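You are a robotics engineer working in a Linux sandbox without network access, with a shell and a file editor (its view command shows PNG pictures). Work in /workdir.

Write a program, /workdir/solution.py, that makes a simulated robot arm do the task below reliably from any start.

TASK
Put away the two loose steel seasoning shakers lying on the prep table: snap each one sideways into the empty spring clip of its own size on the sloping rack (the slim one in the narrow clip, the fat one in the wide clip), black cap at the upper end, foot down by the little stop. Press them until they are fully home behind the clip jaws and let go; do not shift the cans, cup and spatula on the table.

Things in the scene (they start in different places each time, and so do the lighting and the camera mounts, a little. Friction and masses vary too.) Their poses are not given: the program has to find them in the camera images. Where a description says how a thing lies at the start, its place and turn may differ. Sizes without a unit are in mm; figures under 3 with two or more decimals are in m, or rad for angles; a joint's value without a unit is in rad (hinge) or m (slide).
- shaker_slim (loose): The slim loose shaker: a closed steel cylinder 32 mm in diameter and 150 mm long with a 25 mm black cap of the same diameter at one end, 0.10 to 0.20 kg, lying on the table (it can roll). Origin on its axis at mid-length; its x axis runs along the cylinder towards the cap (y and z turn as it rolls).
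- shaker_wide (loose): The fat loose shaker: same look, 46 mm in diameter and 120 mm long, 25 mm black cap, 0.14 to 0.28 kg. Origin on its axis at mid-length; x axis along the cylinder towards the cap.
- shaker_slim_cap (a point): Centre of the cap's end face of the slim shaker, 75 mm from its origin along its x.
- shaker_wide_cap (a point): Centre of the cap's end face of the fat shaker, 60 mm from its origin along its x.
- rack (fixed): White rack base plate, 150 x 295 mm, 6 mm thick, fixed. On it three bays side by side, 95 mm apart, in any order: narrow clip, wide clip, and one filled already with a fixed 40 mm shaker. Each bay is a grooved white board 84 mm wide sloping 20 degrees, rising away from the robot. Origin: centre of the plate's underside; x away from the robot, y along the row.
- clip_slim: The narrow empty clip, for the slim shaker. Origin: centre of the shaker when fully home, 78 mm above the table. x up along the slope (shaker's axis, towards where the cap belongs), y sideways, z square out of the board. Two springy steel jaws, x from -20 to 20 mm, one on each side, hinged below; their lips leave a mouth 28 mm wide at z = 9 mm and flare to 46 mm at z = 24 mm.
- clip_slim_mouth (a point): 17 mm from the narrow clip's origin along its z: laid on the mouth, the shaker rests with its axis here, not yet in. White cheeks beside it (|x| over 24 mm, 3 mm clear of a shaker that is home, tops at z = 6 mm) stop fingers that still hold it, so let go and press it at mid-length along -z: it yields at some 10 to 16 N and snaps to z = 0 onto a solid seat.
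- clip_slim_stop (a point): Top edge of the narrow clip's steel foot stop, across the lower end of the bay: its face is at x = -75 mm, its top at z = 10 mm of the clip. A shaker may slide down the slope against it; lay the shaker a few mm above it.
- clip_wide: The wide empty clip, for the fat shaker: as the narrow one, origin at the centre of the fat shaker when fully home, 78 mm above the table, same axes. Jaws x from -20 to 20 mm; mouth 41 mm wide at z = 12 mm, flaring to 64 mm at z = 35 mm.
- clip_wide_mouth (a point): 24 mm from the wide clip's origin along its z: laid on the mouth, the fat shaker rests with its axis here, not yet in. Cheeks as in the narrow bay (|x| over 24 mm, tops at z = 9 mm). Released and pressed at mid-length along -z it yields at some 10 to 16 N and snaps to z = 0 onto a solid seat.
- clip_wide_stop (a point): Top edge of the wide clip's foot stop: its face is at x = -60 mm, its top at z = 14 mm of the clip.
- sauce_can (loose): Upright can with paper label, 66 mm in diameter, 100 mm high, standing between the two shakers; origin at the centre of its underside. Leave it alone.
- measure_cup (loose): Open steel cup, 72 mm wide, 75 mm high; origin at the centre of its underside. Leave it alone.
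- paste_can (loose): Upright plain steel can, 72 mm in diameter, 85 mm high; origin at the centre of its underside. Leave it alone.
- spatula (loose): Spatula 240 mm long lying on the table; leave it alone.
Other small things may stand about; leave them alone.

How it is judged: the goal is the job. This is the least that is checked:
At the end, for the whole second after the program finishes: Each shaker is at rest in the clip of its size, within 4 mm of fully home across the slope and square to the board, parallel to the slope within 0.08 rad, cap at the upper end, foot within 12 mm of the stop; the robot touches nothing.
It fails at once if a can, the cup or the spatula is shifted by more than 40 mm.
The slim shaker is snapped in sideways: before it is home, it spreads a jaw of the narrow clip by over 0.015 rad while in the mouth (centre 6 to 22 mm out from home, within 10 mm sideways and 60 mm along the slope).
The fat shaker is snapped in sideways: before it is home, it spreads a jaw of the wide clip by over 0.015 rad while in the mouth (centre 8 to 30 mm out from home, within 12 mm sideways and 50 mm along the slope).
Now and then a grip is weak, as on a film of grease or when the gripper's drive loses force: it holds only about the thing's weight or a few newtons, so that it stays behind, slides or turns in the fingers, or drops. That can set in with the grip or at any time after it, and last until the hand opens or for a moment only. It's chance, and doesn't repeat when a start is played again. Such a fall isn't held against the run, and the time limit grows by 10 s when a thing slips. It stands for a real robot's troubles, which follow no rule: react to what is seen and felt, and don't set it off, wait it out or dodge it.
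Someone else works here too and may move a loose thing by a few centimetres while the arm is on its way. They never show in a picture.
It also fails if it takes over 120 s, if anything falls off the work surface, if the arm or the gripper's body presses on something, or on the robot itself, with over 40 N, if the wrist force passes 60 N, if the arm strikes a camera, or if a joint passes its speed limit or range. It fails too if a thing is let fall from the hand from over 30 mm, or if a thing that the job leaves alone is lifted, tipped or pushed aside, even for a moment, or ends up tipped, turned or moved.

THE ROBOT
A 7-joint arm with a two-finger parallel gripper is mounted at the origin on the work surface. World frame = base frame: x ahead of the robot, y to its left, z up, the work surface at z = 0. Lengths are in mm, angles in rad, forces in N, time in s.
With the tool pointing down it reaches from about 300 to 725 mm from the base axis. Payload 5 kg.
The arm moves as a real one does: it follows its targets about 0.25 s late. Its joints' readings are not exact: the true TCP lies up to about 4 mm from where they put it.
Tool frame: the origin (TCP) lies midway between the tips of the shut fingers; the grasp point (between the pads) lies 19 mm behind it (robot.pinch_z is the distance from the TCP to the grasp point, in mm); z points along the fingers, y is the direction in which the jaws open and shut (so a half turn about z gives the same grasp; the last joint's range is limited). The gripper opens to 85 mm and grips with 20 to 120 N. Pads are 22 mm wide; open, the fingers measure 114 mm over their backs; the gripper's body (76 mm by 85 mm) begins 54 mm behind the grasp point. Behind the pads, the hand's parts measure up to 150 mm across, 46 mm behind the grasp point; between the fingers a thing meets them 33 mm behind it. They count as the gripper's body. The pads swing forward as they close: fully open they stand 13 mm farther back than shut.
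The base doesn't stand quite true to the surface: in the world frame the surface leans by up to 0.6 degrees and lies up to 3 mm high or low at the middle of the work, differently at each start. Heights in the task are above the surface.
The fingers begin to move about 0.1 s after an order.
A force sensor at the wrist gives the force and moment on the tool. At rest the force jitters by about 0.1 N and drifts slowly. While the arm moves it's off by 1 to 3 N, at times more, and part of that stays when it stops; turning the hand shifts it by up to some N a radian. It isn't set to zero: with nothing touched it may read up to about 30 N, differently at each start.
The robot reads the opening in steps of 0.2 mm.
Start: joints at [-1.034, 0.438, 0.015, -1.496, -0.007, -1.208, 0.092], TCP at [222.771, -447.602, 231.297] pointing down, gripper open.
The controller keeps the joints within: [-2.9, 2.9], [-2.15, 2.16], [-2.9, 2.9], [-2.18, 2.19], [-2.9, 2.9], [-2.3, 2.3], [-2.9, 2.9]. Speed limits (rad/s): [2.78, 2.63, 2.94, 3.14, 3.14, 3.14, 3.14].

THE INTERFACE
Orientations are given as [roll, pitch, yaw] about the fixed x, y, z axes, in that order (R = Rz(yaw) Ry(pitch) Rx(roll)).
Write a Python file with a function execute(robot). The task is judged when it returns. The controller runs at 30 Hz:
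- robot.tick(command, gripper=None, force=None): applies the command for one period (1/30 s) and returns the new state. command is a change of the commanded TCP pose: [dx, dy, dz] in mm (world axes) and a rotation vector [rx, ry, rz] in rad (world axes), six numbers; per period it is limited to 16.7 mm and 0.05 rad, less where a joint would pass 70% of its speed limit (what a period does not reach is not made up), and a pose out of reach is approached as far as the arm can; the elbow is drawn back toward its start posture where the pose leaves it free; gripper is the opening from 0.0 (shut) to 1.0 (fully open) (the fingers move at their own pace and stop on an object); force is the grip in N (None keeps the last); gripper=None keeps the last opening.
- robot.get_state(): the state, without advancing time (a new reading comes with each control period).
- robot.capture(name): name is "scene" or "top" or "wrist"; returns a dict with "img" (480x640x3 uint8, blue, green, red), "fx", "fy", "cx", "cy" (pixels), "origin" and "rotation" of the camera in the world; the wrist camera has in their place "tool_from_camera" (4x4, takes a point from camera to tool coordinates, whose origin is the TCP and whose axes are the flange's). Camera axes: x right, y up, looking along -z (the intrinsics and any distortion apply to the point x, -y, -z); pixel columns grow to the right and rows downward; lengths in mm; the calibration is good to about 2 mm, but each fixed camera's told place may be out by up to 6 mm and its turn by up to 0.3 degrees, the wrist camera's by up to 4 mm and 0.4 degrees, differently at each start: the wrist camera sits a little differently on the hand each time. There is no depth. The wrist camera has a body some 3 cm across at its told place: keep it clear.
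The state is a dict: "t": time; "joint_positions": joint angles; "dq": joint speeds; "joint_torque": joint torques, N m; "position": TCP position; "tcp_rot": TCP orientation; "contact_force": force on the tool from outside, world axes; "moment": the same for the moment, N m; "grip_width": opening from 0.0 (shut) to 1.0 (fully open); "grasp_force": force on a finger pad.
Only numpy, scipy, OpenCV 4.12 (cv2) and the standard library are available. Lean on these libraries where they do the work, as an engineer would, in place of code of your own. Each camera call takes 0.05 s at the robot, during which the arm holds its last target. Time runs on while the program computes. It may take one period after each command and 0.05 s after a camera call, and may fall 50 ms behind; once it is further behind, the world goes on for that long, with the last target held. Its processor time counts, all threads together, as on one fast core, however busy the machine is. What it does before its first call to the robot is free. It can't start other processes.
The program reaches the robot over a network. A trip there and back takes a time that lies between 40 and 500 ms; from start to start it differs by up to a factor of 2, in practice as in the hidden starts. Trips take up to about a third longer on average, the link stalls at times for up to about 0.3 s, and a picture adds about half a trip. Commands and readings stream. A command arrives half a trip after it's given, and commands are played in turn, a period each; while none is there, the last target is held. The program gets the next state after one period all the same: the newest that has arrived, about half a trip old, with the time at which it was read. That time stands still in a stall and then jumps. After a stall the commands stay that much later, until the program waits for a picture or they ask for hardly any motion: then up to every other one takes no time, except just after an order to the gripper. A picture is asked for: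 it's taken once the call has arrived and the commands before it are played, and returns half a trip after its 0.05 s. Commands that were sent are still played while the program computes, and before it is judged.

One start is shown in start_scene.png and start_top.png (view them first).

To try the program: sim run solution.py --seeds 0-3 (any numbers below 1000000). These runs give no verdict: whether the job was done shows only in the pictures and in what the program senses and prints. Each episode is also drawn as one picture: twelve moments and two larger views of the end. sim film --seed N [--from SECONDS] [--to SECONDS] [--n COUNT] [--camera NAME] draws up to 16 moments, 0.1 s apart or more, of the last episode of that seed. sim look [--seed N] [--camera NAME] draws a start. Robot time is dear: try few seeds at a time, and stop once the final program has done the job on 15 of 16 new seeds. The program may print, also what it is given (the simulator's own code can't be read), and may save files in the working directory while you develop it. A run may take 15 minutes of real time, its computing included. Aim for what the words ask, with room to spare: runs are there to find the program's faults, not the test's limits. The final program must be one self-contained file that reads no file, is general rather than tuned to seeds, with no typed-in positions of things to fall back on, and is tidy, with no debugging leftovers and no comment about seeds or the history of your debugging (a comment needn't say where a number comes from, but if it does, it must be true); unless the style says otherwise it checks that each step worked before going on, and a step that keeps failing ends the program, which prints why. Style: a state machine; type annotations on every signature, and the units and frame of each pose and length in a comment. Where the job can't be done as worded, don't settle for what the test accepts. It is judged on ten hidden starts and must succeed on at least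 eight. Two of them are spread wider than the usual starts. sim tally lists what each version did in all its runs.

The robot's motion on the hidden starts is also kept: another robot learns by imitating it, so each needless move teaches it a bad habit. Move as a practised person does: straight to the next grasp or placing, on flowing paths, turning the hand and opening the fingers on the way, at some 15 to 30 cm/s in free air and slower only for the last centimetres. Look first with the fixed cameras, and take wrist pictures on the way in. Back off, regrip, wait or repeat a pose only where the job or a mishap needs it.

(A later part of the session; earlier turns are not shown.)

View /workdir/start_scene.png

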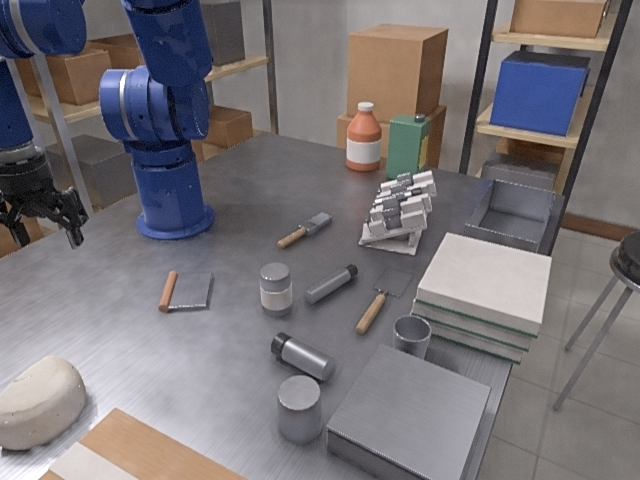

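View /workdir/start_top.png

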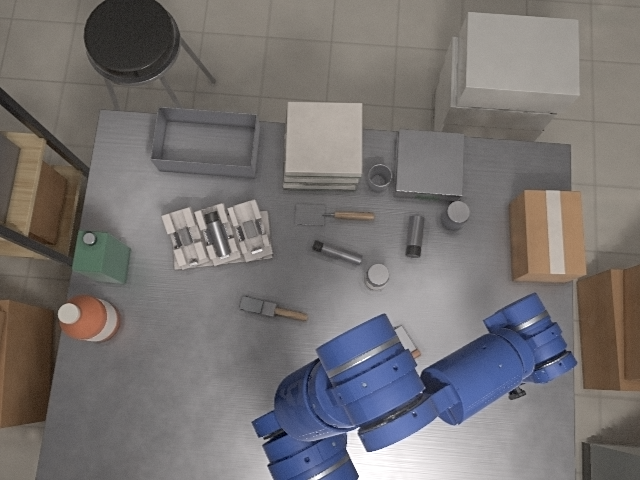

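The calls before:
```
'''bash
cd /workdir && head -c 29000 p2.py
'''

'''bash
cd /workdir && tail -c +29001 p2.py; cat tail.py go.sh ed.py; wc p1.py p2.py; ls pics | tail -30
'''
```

```text


# ---------------------------------------------------------------------------- motion

PERIOD = 1.0 / 30.0                   # s
CRUISE = 280.0                        # mm/s in free air
TURN_RATE = 1.35                      # rad/s
SOFT_GRIP, FIRM_GRIP = 20.0, 35.0     # N
JOINT_RANGES = np.array([2.9, 2.15, 2.9, 2.18, 2.9, 2.3, 2.9])        # rad, either way
JOINT_SPEEDS = np.array([2.78, 2.63, 2.94, 3.14, 3.14, 3.14, 3.14])   # rad/s
HAND_DOWN = np.diag([1.0, -1.0, -1.0])


def hand_pose(p: Array, x_axis: Array, roll: float = 0.0) -> Pose:
    """A tool pose at p (mm, world) with the given x axis, pointing down but for a roll about that axis."""
    return Pose(p, turn("ZYX", [yaw_of(x_axis), -np.arcsin(x_axis[2]), roll]) @ HAND_DOWN)


def middle_yaw(p: Array) -> float:
    """The tool's yaw at p (mm, world) when the last joint is at the middle of its range."""
    return yaw_of(p) + 0.1


def coordinates(pose: Pose, after: Array | None = None) -> Array:
    """x, y, z (mm, world), yaw, pitch and roll of a tool pose.

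    The yaw is unwrapped to the turn that the last joint can take, or to follow on from `after` if it may.
    """
    yaw, pitch, roll = Rotation.from_matrix(pose.rot @ HAND_DOWN).as_euler("ZYX")
    middle = middle_yaw(pose.p)
    yaw = middle + wrap(yaw - middle)
    if after is not None and abs(after[3] + wrap(yaw - after[3]) - middle) < np.pi + 0.2:
        yaw = after[3] + wrap(yaw - after[3])
    return np.r_[pose.p, yaw, pitch, roll]


def spare_wrist(c: Array) -> Array:
    """Coordinates with a little less turn where the last joint runs out, and the elbow has to make up the rest."""
    twist = c[3] - middle_yaw(c)
    return c - np.array([0, 0, 0, np.sign(twist) * np.clip(abs(twist) - 3.0, 0.0, 0.12), 0, 0])


def pose_at(c: Array) -> Pose:
    return Pose(c[:3], turn("ZYX", c[3:]) @ HAND_DOWN)


class Arm:
    """Streams smooth paths to the robot and keeps track of the commanded pose."""

    def __init__(self, robot: Any) -> None:
        self.robot = robot
        self.state = robot.get_state()
        self.target = coordinates(self.pose)      # commanded; see `coordinates`
        self.order = self.sent = (STROKE, SOFT_GRIP)      # the fingers' opening (mm) and grip (N)
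        self.strained = False                     # the controller may have cut a command short

    @property
    def pose(self) -> Pose:
        return Pose(np.asarray(self.state["position"]), turn("xyz", self.state["tcp_rot"]))

    @property
    def goal(self) -> Pose:
        return pose_at(self.target)

    @property
    def opening(self) -> float:
        """Measured, mm."""
        return self.state["grip_width"] * STROKE

    def feeler(self) -> Callable[[], float]:
        """A function giving how much harder than now something pushes the fingers back, N."""
        before, back = np.array(self.state["contact_force"]), -self.pose.rot[:, 2]
        return lambda: float((self.state["contact_force"] - before) @ back)

    def tick(self, target: Array | None = None) -> None:
        """One period towards new coordinates, or holding still."""
        target = self.target if target is None else target
        spin = Rotation.from_matrix(pose_at(target).rot @ self.goal.rot.T).as_rotvec()
        opening, grip = (None, None) if self.order == self.sent else (self.order[0] / STROKE, self.order[1])
        self.state = self.robot.tick(np.r_[target[:3] - self.target[:3], spin], gripper=opening, force=grip)
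        self.target, self.sent = target, self.order
        self.strained |= bool(np.any(np.abs(self.state["dq"]) > 0.6 * JOINT_SPEEDS)
                              or np.any(np.abs(self.state["joint_positions"]) > JOINT_RANGES - 0.02))

    def move(self, legs: Sequence[tuple[Pose, float]], fingers: Sequence[tuple[float, float, float]] = (),
             stop: Callable[[], bool] | None = None, blend: float = 0.45) -> bool:
        """Flow through poses, each leg at its speed (mm/s), rounding corners over `blend` seconds.

        fingers lists orders on the way: seconds from now, opening (mm) and grip (N).
        Returns False if `stop` ended the move.
        """
        knots = [self.target]
        for pose, _ in legs:
            knots.append(spare_wrist(coordinates(pose, knots[-1])))
        steps = np.diff(knots, axis=0)
        spans = np.max([np.linalg.norm(steps[:, :3], axis=1) / [speed for _, speed in legs],
                        np.linalg.norm(steps[:, 3:] * [1, 2, 2], axis=1) / TURN_RATE], 0)
        times = np.r_[0.0, np.cumsum(spans + 1e-3)]
        window = np.hanning(round(blend / PERIOD) + 2)[1:-1]
        clock = np.arange(1, np.ceil(times[-1] / PERIOD) + len(window)) * PERIOD
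        delayed = clock[:, None] - np.arange(len(window)) * PERIOD
        path = np.stack([np.interp(delayed, times, column) @ window / window.sum() for column in np.transpose(knots)], 1)
        for now, target in zip(clock, path):
            for due, opening, grip in fingers:
                if now >= min(due, clock[-1]):
                    self.order = (opening, grip)
            self.tick(target)
            if stop is not None and stop():
                return False
        return True

    def wait(self, seconds: float, until: Callable[[], bool] | None = None) -> bool:
        """Hold still for some seconds or until a condition is met; returns whether it was."""
        for _ in range(round(seconds / PERIOD)):
            if until is not None and until():
                return True
            self.tick()
        return False

    def error(self) -> Array:
        """Measured less commanded coordinates."""
        offset = coordinates(self.pose) - self.target
        return np.r_[offset[:3], wrap(offset[3]), offset[4:]]

    def near(self, within: float) -> bool:
        return bool(np.linalg.norm(self.error() * [1, 1, 1, 120, 120, 120]) < within)

    def settle(self) -> None:
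        """Let the arm reach its target in free air; if motion was lost on the way, adopt where it stops."""
        if self.strained or not self.wait(1.5, lambda: self.near(4.0)):
            self.wait(0.5)
            self.wait(1.5, lambda: np.abs(self.state["dq"]).max() < 0.02)
            print("resync", self.strained, self.error().round(3))
            if not self.near(2.0):
                self.target = self.target + self.error()
        self.strained = False

    def recoil(self) -> None:
        """Draw back at once from what the fingers have met."""
        self.move([(self.pose.shifted(z=-12.0), 400.0)], blend=PERIOD)

    def shoot(self, camera: str) -> dict[str, Any]:
        shot = self.robot.capture(camera)
        self.state = self.robot.get_state()
        return shot


# ---------------------------------------------------------------------------- planning

BITE = 0.55                   # how far the finger tips reach past a shaker's axis, in radii
FOOT_GAP = 8.0                # mm between the foot and the stop when a shaker is laid down
CHEEK_GAP = 6.0               # mm between the finger tips and the cheeks then
LOOK_HEIGHT = 125.0           # mm, world z of the TCP for a look at the table
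AIM_HEIGHT = 65.0             # mm above the mouth for the look at the rack


@dataclass(frozen=True)
class Grasp:
    pose: Pose                # tool pose, world
    opening: float            # mm, on the way in
    clearance: float          # mm from the nearest other thing


def hand_points(opening: float) -> Array:
    """Points on the hand and on the wrist camera, mm, tool frame."""
    mix = np.array(list(itertools.product((0.0, 0.5, 1.0), repeat=3)))
    boxes = hand_boxes(opening) + [(np.array([50.0, 5.0, -165.0]), np.array([94.0, 47.0, -122.0]))]
    return np.vstack([low + mix * (high - low) for low, high in boxes])


def shaker_points(shaker: Cylinder) -> Array:
    """Points along the four long edges of the box round a shaker, mm, in the frame it is given in."""
    sides = (-shaker.radius, shaker.radius)
    box = list(itertools.product(np.linspace(-0.5, 0.5, 7) * shaker.length, sides, sides))
    return hand_pose(shaker.centre, shaker.axis).apply(box)


def clearance(points: Array, obstacles: Sequence[Obstacle]) -> float:
    return float(min(obstacle.distance(points).min() for obstacle in obstacles))


def plan_grasp(shaker: Cylinder, obstacles: Sequence[Obstacle]) -> Grasp:
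    """A grasp off centre, so that the fingers will miss the clip's jaws, and clear of everything else."""
    furthest = shaker.length / 2 - 9.0
    alongs = np.r_[np.arange(32.0, furthest, 6.0), -np.arange(46.0, furthest, 4.0)]
    rolls = (0.0, -0.12, 0.12, -0.24, 0.24, -0.36, 0.36)
    options = sorted(itertools.product(alongs, rolls, (18.0, 12.0)),
                     key=lambda o: abs(o[0]) + 25.0 * (o[0] < 0) + 70.0 * abs(o[1]) - o[2])
    table = min(shaker.centre[2] - shaker.radius, 5.0)
    best = None
    for along, roll, slack in options:
        opening = 2 * shaker.radius + slack
        pose = hand_pose(shaker.centre + along * shaker.axis, shaker.axis, roll)
        pose = pose.shifted(z=BITE * shaker.radius + pad_setback(2 * shaker.radius))
        points = hand_points(opening)
        too_low = max(table + 4.5 - pose.apply(points)[:, 2].min(), 0.0)
        if best is not None and BITE * shaker.radius - too_low < 6.5:
            continue
        pose = pose.shifted(z=-too_low)
        room = clearance(np.vstack([pose.shifted(z=-back).apply(points) for back in (0.0, 25.0, 60.0)]), obstacles)
        if best is None or room > best.clearance + 1.0:
            best = Grasp(pose, opening, room)
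        if room > 14.0:
            break
    return best


def way_out(start: Pose, goal: Pose, load: Array, obstacles: Sequence[Obstacle],
            least: float, most: float = 170.0, margin: float = 25.0) -> Pose:
    """The pose, least to most mm back from start, from which the load (mm, tool frame) can go straight to goal."""
    for lift in np.arange(least, most + 1.0, 20.0):
        via = start.shifted(z=-lift)
        way = np.linspace(coordinates(via), coordinates(goal, coordinates(via)), 16)[:-2]
        if clearance(np.vstack([pose_at(c).apply(load) for c in way]), obstacles) > margin:
            break
    return via


def laying_arc(grasp: Pose, held: Cylinder) -> list[Pose]:
    """Tool poses that tip a shaker dangling from the fingers over its low end until it lies as it was grasped."""
    side = np.sign(held.centre[0])
    arm = abs(held.centre[0]) + held.length / 2
    poses = []
    for angle in np.linspace(np.pi / 2, 0.0, 7):
        shift = side * arm * (1 - np.cos(angle)) * unit(grasp.rot[:, 0] * [1, 1, 0]) + (arm * np.sin(angle) + 3.0) * UP
        poses.append(Pose(grasp.p + shift, grasp.rot @ turn("y", side * 0.22 * angle)))
    return poses


# ---------------------------------------------------------------------------- the job

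SEEN = 0.2                    # least evidence for a shaker in a wrist picture
MAX_TRIES = 3                 # times that one step is tried on one shaker


class Failure(Exception):
    """The job cannot go on."""


class State(Enum):
    SURVEY = auto()       # find everything with the fixed cameras
    APPROACH = auto()     # go above the next shaker and find it with the wrist camera
    GRASP = auto()        # go down and close on it
    CARRY = auto()        # lift it and take it above its clip
    AIM = auto()          # see how it is held and where the clip is
    LAY = auto()          # lay it on the mouth, let go and see that it lies right
    PRESS = auto()        # snap it in with the shut fingers
    INSPECT = auto()      # draw back and see that the shakers are home
    PUT_BACK = auto()     # mishap: it turned in the fingers
    SEARCH = auto()       # mishap: it is not where it should be
    DONE = auto()


class Job:
    """The state machine: each state's method does one step, checks it and names the next state."""

    def __init__(self, robot: Any) -> None:
        self.arm = Arm(robot)
        self.start = self.arm.pose                # tool pose, world
        self.mount: Pose                          # wrist camera, tool frame
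        self.rack: Rack
        self.cans: list[Can] = []
        self.clutter = Clutter(np.zeros((0, 2)))
        self.shakers: dict[Size, Cylinder] = {}   # as last seen, world
        self.todo: list[Size] = []                # the first is being worked on
        self.grasp: Grasp
        self.held: Cylinder                       # the shaker in the hand, tool frame
        self.table_grasp: Pose                    # tool pose (world) at which it last left the table
        self.empty_places: list[Array] = []       # mm, world: looked for there in vain

    def run(self) -> None:
        state, tries = State.SURVEY, Counter()
        while state is not State.DONE:
            name = state.name.lower() + "".join(f" ({size.name} shaker)" for size in self.todo[:1])
            tries[name] += 1
            if tries[name] > MAX_TRIES + 3 * (state is State.APPROACH):
                raise Failure(f"{name} keeps failing")
            print(f"{self.arm.state['t']:5.1f} s  {name}")
            state = getattr(self, "do_" + state.name.lower())()
        print("Both shakers are home.")

    # ------------------------------------------------------------------ helpers

    @property
    def size(self) -> Size:
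        return self.todo[0]

    def other_shakers(self) -> list[Cylinder]:
        return [shaker for size, shaker in self.shakers.items() if size not in self.todo[:1]]

    def obstacles(self) -> list[Obstacle]:
        """Everything known but the shaker being worked on."""
        return [self.rack, *self.cans, self.clutter, *self.other_shakers()]

    def wrist_picture(self) -> dict[str, Any]:
        self.arm.settle()
        return self.arm.shoot("wrist")

    def view_of(self, shot: dict[str, Any], *hidden: Array) -> View:
        """The wrist picture just taken, less the fingers and any other bodies given by their corners (mm, world)."""
        fingers = self.arm.pose.apply(hand_corners(self.arm.opening, 1.5)[:-1])
        return wrist_view(shot, self.mount, self.arm.pose, [*fingers, *hidden])

    def look(self) -> View:
        return self.view_of(self.wrist_picture())

    def travel(self, goal: Pose, opening: float) -> None:
        """Take the empty hand to a pose and an opening (mm), first drawing it back if it is down among things."""
        arm, legs, delay = self.arm, [(goal, CRUISE)], 0.0
        points = hand_points(arm.opening)
        if arm.goal.p[2] < LOOK_HEIGHT - 15.0 or clearance(arm.goal.apply(points), self.obstacles()) < 25.0:
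            legs.insert(0, (way_out(arm.goal, goal, points, self.obstacles(), 45.0), 180.0))
            delay = 0.9
        arm.move(legs, [(delay, opening, SOFT_GRIP)], blend=0.6)

    def update_rack(self, view: View, orders: Sequence[tuple[Size, ...]] = ()) -> bool:
        rack, share = fit_rack(view, self.rack, [self.rack.order, *orders])
        print("rack", round(share, 2), rack.centre.round(1), (rack.centre - self.rack.centre).round(1), round(rack.bay_yaw - self.rack.bay_yaw, 3), round(rack.skew, 3))
        if share > 0.55:
            self.rack = rack
        return share > 0.55

    def depth_in_clip(self, shaker: Cylinder, size: Size) -> float | None:
        """How far out from home (mm) a shaker is, if it lies in line with its clip and its foot by the stop."""
        local = shaker.seen_from(self.rack.clip(size))
        print("in clip", local.centre.round(1), local.axis.round(3))
        x, y, z = local.centre
        return float(z) if -3.0 < x < 11.0 + 0.2 * z and abs(y) < 6.0 and z < size.mouth + 8.0 and local.axis[0] > 0.99 else None

    def hand_empty(self) -> bool:
        return self.arm.opening < 2 * self.size.radius - 7.0

    def laying_pose(self) -> Pose:
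        """The tool pose (world) that puts the held shaker on the mouth of its clip."""
        size, clip = self.size, self.rack.clip(self.size)
        height = max(size.mouth + 2.0 + self.held.centre[2], size.cheek + CHEEK_GAP - pad_setback(2 * size.radius))
        along = FOOT_GAP - self.held.centre @ self.held.axis
        return Pose(clip.apply([along, 0.0, height]), clip.rot @ HAND_DOWN @ turn("z", -yaw_of(self.held.axis)))

    def aiming_pose(self, height: float = AIM_HEIGHT) -> Pose:
        """The tool pose (world) for a look at the clip from a height (mm) above the laying pose."""
        return self.laying_pose().shifted(x=-0.25 * height, z=-height)

    def pressing_pose(self, height: float, x: float = 0.0) -> Pose:
        """The tool pose (world) with the shut tips on a shaker whose axis is at x and height (mm, clip frame)."""
        clip = self.rack.clip(self.size)
        return Pose(clip.apply([x, 0.0, height + self.size.radius]), clip.rot @ HAND_DOWN)

    # ------------------------------------------------------------------ states

    def do_survey(self) -> State:
        views = [fixed_view(self.arm.shoot(name)) for name in ("top", "scene")]
        self.mount = calibrate_wrist(self.arm.shoot("wrist"), self.arm.opening)
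        self.rack, score = find_rack(views[0])
        self.cans = find_cans(*views, self.rack)
        spots = [cap_spots(view, self.rack) for view in views]
        pairs = itertools.product(*(find_shaker(views, size, self.rack, spots) for size in (SLIM, WIDE)))
        apart = [(a + b, slim, wide) for (a, slim), (b, wide) in pairs if slim.distance(shaker_points(wide)).min() > -2.0
                 and wide.distance(slim.centre + np.outer((-60, -30, 0, 30, 60), slim.axis)).min() > 8.0]
        if score < 0.5 or not apart:
            return State.SURVEY
        _, self.shakers[SLIM], self.shakers[WIDE] = max(apart, key=lambda item: item[0])
        self.todo = sorted(self.shakers, key=lambda size: np.linalg.norm(self.shakers[size].centre - self.start.p))
        return State.APPROACH

    def do_approach(self) -> State:
        expected = self.shakers[self.size]
        above = hand_pose(np.r_[(expected.centre)[:2], LOOK_HEIGHT], expected.axis)
        self.travel(above, 2 * self.size.radius + 18.0)
        view = self.look()
        seen, evidence = locate_on_table(view, self.size, expected, 170.0)
        if evidence < 0.3 and len(self.todo) == 2:
            other, its_evidence = locate_on_table(view, self.todo[1], expected, 170.0)
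            if its_evidence > evidence + 0.08 and expected.distance(other.centre) < 10.0:      # sizes were mixed up
                self.shakers[self.size] = replace(self.shakers[self.todo[1]], radius=seen.radius, length=seen.length)
                self.todo.reverse()
                seen, evidence = other, its_evidence
        print("seen", round(evidence, 2), seen.centre.round(1), (seen.centre - expected.centre).round(1), round(wrap(yaw_of(seen.axis) - yaw_of(expected.axis)), 2), self.arm.state["joint_positions"].round(2))
        if evidence < SEEN:
            self.empty_places.append(expected.centre)
            return State.SEARCH
        self.shakers[self.size] = seen
        if seen.axis @ expected.axis < 0.6 or np.linalg.norm(seen.centre - expected.centre) > 70.0:
            return State.APPROACH
        self.cans = [refind_can(view, can) if can.distance(seen.centre) < 110.0 else can for can in self.cans]
        self.clutter = find_clutter(view, seen)
        return State.GRASP

    def do_grasp(self) -> State:
        arm, shaker = self.arm, self.shakers[self.size]
        self.grasp = grasp = plan_grasp(shaker, self.obstacles())
        if grasp.clearance < 2.0:
            raise Failure(f"no room for the fingers round the {self.size.name} shaker")
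        self.held = shaker.seen_from(grasp.pose)
        if shaker.centre[2] < shaker.radius + 10.0:
            self.table_grasp = grasp.pose
        print("grasp", self.held.centre.round(1), coordinates(grasp.pose).round(2), grasp.opening, round(grasp.clearance))
        via = way_out(grasp.pose, arm.goal, hand_points(grasp.opening), self.obstacles(), 55.0, 95.0, 15.0)
        push = arm.feeler()
        legs = [(via, 220.0), (grasp.pose.shifted(z=-18.0), 160.0), (grasp.pose, 60.0)]
        if arm.move(legs, [(0.0, grasp.opening, SOFT_GRIP)], stop=lambda: push() > 12.0):
            arm.wait(1.5, lambda: arm.near(5.0) or push() > 12.0)
        if push() > 12.0 or not arm.near(8.0):
            arm.recoil()
            return State.SEARCH
        return State.CARRY

    def do_carry(self) -> State:
        arm = self.arm
        load = np.vstack([hand_points(2 * self.size.radius), shaker_points(self.held)])
        aim = self.aiming_pose()
        via = way_out(arm.goal, aim, load, self.obstacles(), 50.0)
        # Closing pads swing forward and press the shaker on the table. So they close softly as the lift is ordered,
        # take hold just before the lagging arm rises, and tighten once the shaker is off the table.
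        fingers = [(0.05, 0.0, SOFT_GRIP), (0.45, 0.0, FIRM_GRIP)]
        kept = arm.move([(via, 200.0), (aim, CRUISE)], fingers, stop=self.hand_empty, blend=0.6)
        return State.AIM if kept else State.SEARCH

    def do_aim(self) -> State:
        shot = self.wrist_picture()
        if self.hand_empty():
            return State.SEARCH
        tool = self.arm.pose
        if self.held.centre[0] < 0:
            seen, evidence = locate_in_hand(wrist_view(shot, self.mount, tool, ()), self.held, tool)
            print("held", round(evidence, 2), seen.centre.round(1), self.held.centre.round(1), seen.axis.round(3))
            if evidence < 0.25 or seen.axis[2] < -0.17 or seen.centre[0] > -25.0:
                return State.PUT_BACK
            axis = heading(yaw_of(seen.axis) * (abs(seen.axis[1]) > 0.1))
            self.held = replace(self.held, centre=seen.centre[0] * axis + self.held.centre[2] * UP, axis=axis)
        view, before = self.view_of(shot, tool.apply(shaker_points(self.held))), self.rack.order
        swapped = tuple({SLIM: WIDE, WIDE: SLIM}.get(size, size) for size in before)
        if self.update_rack(view, [swapped] * (len(self.todo) - 1)) and self.rack.order == before:
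            return State.LAY
        self.arm.move([(self.aiming_pose(AIM_HEIGHT + 50.0), CRUISE)])
        return State.AIM

    def do_lay(self) -> State:
        size, arm, lay = self.size, self.arm, self.laying_pose()
        push = arm.feeler()

        def trouble() -> bool:
            return push() > 22.0 or self.hand_empty()

        if arm.move([(lay.shifted(z=-30.0), 150.0), (lay.shifted(z=-10.0), 90.0), (lay, 35.0)], stop=trouble):
            arm.wait(1.0, lambda: arm.near(4.0) or trouble())
        print("lay", round(push(), 1), arm.error().round(1))
        if trouble():
            arm.recoil()
            return State.SEARCH if self.hand_empty() else State.PUT_BACK
        arm.order = (2 * size.radius + 12.0, SOFT_GRIP)
        arm.wait(0.1)
        over, x = size.mouth + 12.0, self.rack.clip(size).local(lay.p)[0]
        arm.move([(self.pressing_pose(over, x), 130.0), (self.pressing_pose(over), 110.0)],
                 [(0.55, 0.0, SOFT_GRIP)], blend=0.3)
        view = self.look()
        self.update_rack(view)
        clip = self.rack.clip(size)
        seen, evidence = locate_near(view, replace(self.rack.home(size), centre=clip.apply([0, 0, size.mouth])), size, 4.0)
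        print("laid", round(evidence, 2))
        return State.PRESS if evidence > SEEN and self.depth_in_clip(seen, size) is not None else State.SEARCH

    def do_press(self) -> State:
        """Heights here are those of the shaker's axis in the clip frame, mm.

        The seat is rigid and the arm answers late, so the fingers follow only a set way past the lowest
        height at which the jaws still resisted. The shaker is home when it has run ahead of them.
        """
        size, arm, clip = self.size, self.arm, self.rack.clip(self.size)
        over = size.mouth + 12.0
        if np.linalg.norm(arm.goal.p - self.pressing_pose(over).p) > 8.0:
            arm.move([(self.pressing_pose(over), 120.0)], [(0.0, 0.0, SOFT_GRIP)])
            arm.settle()
        if not arm.wait(1.5, lambda: arm.opening < 12.0):
            raise Failure("the fingers do not shut")
        push = arm.feeler()
        start, drift = clip.local(arm.goal.p)[2] - size.radius, arm.target - coordinates(self.pressing_pose(over))
        drift[:3] -= (start - over) * clip.rot[:, 2]
        height, speed, resisted, peak = start, 0.0, np.inf, 0.0
        trace = []
        for i in range(round(5.0 / PERIOD)):
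            end = min(5.5, max(resisted - 0.39 * size.radius, min(2.0, resisted - 1.2)))
            speed = min(speed + 10.0, 45.0, 4.0 * (height - end) + 5.0)
            height = max(height - speed * PERIOD, end)
            arm.tick(coordinates(self.pressing_pose(height)) + drift * max(0.0, 1.0 - i / 6))
            at, peak = clip.local(arm.pose.p)[2] - size.radius, max(peak, push())
            trace.append((height, at, push()))
            if push() > 2.0:
                resisted = min(resisted, at)
            elif at < end + 2.0:
                break
            if push() > 24.0:
                arm.recoil()
                break
        print("press", round(peak, 1), round(resisted, 1), " ".join(f"{a:.1f}/{b:.1f}/{c:.1f}" for a, b, c in trace[::-4][::-1][3:]))
        if at > 8.5:
            return State.SEARCH
        self.shakers[size] = self.rack.home(size)
        self.todo.pop(0)
        return State.APPROACH if self.todo and peak > 4.0 else State.INSPECT

    def do_inspect(self) -> State:
        placed = [size for size in self.shakers if size not in self.todo]
        clip = self.rack.clip(placed[0])
        middle = np.mean([self.rack.clip(size).p for size in placed], 0)
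        self.travel(Pose(middle + 115.0 * clip.rot[:, 2], clip.rot @ HAND_DOWN), 0.0)
        view = self.look()
        self.update_rack(view)
        for size in placed:
            seen, evidence = locate_near(view, self.rack.home(size), size, 6.0)
            print("home", round(evidence, 2))
            depth = self.depth_in_clip(seen, size)
            if evidence < SEEN or depth is None or depth > size.mouth - 5.0:
                self.todo.insert(0, size)
                return State.SEARCH
        return State.APPROACH if self.todo else State.DONE

    def do_put_back(self) -> State:
        arm, obstacles = self.arm, self.obstacles()
        points = hand_points(2 * self.size.radius + 14.0)
        sideways = unit(self.table_grasp.rot[:, 1] * [1, 1, 0])
        arcs = [laying_arc(Pose(self.table_grasp.p + y * sideways, self.table_grasp.rot), self.held)
                for y in (0.0, -15.0, 15.0, -30.0, 30.0)]
        arc = max(arcs, key=lambda poses: min(20.0, clearance(np.vstack([p.apply(points) for p in poses]), obstacles)))
        height = arc[0].p[2] + 125.0
        here, there = (Pose(np.r_[pose.p[:2], height], pose.rot) for pose in (arm.goal, arc[0]))
        if not arm.move([(here, 180.0), (there, CRUISE), (arc[0].shifted(z=-45.0), 200.0)], stop=self.hand_empty):
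            return State.SEARCH
        arm.order = (2 * self.size.radius - 0.8, SOFT_GRIP)      # a loose hold, in which it can turn back
        arm.settle()
        arm.move([(pose, 70.0) for pose in arc], stop=self.hand_empty)
        arm.wait(1.0, lambda: arm.near(4.0))
        if self.hand_empty():
            return State.SEARCH
        self.shakers[self.size] = self.held.carried_by(arc[-1])
        arm.order = (2 * self.size.radius + 12.0, SOFT_GRIP)
        arm.wait(0.2)
        return State.APPROACH

    def do_search(self) -> State:
        size, arm = self.size, self.arm
        clip = self.rack.clip(size)
        over_rack = Pose(self.rack.centre + 170.0 * clip.rot[:, 2], clip.rot @ HAND_DOWN)
        near_rack = self.rack.distance(arm.pose.p) < 90.0
        here = hand_pose(np.r_[arm.pose.p[:2], 210.0], unit(arm.pose.rot[:, 0] * [1, 1, 0]))
        for vantage in ([over_rack] if near_rack else [here]) + [self.start, over_rack]:
            self.travel(vantage, 2 * size.radius + 24.0)
            view = self.look()
            seen, evidence = locate_on_table(view, size, replace(self.shakers[size], centre=arm.pose.p), 280.0)
            print("search table", round(evidence, 2), seen.centre.round())
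            if evidence > SEEN + 0.06 and clearance(seen.centre, self.obstacles()) > 0.6 * size.radius:
                self.shakers[size] = seen
                return State.APPROACH
            if vantage is over_rack:
                self.update_rack(view)
                seen, evidence = locate_on_rack(view, size, self.rack, [self.rack.home(FILLED), *self.other_shakers()])
                print("search rack", round(evidence, 2), seen.centre.round(), seen.axis.round(2))
                if evidence > SEEN + 0.06:
                    self.shakers[size] = seen
                    return State.GRASP if self.depth_in_clip(seen, size) is None else State.PRESS
            hand = arm.pose.apply(hand_corners(arm.opening, 10.0))
            views = [fixed_view(arm.shoot(name)
```

```text
, hand) for name in ("top", "scene")]
            for evidence, seen in find_shaker(views, size, self.rack, [cap_spots(v, self.rack) for v in views]):
                new = all(np.linalg.norm(seen.centre - place) > 40.0 for place in self.empty_places)
                ends = seen.centre + np.outer((-0.4, 0.0, 0.4), seen.axis) * size.length
                if evidence > 0.55 and new and clearance(ends, self.obstacles()) > 0.0:
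                    print("search fixed", round(evidence, 2), seen.centre.round())
                    self.shakers[size] = seen
                    return State.APPROACH
        raise Failure(f"the {size.name} shaker is nowhere to be seen")


def execute(robot: Any) -> None:
    try:
        Job(robot).run()
    except Failure as failure:
        print(f"Stopped: {failure}.")


_execute = execute
def execute(robot):
    import pickle, traceback, os
    name='r%04d'%(int.from_bytes(os.urandom(3))%10000); print('log',name)
    f=open(f'd/{name}.pkl','wb',buffering=0)
    class Spy:
        pinch_z=robot.pinch_z
        def tick(s,c,gripper=None,force=None):
            st=robot.tick(c,gripper=gripper,force=force); f.write(pickle.dumps(('t',np.array(c),gripper,st))); return st
        def get_state(s): return robot.get_state()
        def capture(s,n):
            c=robot.capture(n); f.write(pickle.dumps(('p',n,c,robot.get_state()))); return c
    try: _execute(Spy())
    except Exception: print(traceback.format_exc())
cat p1.py p2.py ${2:-tail.py} > dev.py; sim run dev.py --seeds $1 > o_$1.txt; grep -v "^ *can\|drawn\|printed" o_$1.txt | sed 's/np.float64//g; s/(forces smoothed.*limit)//; s/ shaker)/)/'; python3 pk.py $(grep -o 'log r[0-9]\{4\}' o_$1.txt | cut -c5-)
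class F:
    def __init__(s,n): s.n=n; s.s=open(n).read()
    def rep(s,a,b):
        assert s.s.count(a)==1,(s.s.count(a),a); s.s=s.s.replace(a,b)
    def block(s,a,b,new):
        i=s.s.index(a); j=s.s.index(b,i+5); s.s=s.s[:i]+new+s.s[j:]
    def save(s): open(s.n,'w').write(s.s)
  733  5182 39084 p1.py
  577  3365 29809 p2.py
 1310  8547 68893 total
film_20_0.png
film_24_0.png
film_24_1.png
film_24_2.png
film_24_3.png
film_28_0.png
film_28_1.png
film_28_2.png
film_28_3.png
film_31_0.png
film_31_1.png
film_31_2.png
film_32_2.png
film_38_3.png
film_38_4.png
film_38_5.png
film_38_6.png
film_38_7.png
film_38_8.png
film_44_10.png
film_44_11.png
film_44_12.png
film_44_13.png
film_44_14.png
film_44_9.png
look_1.png
look_2.png
look_3.png
look_4.png
part_0_0.png
```

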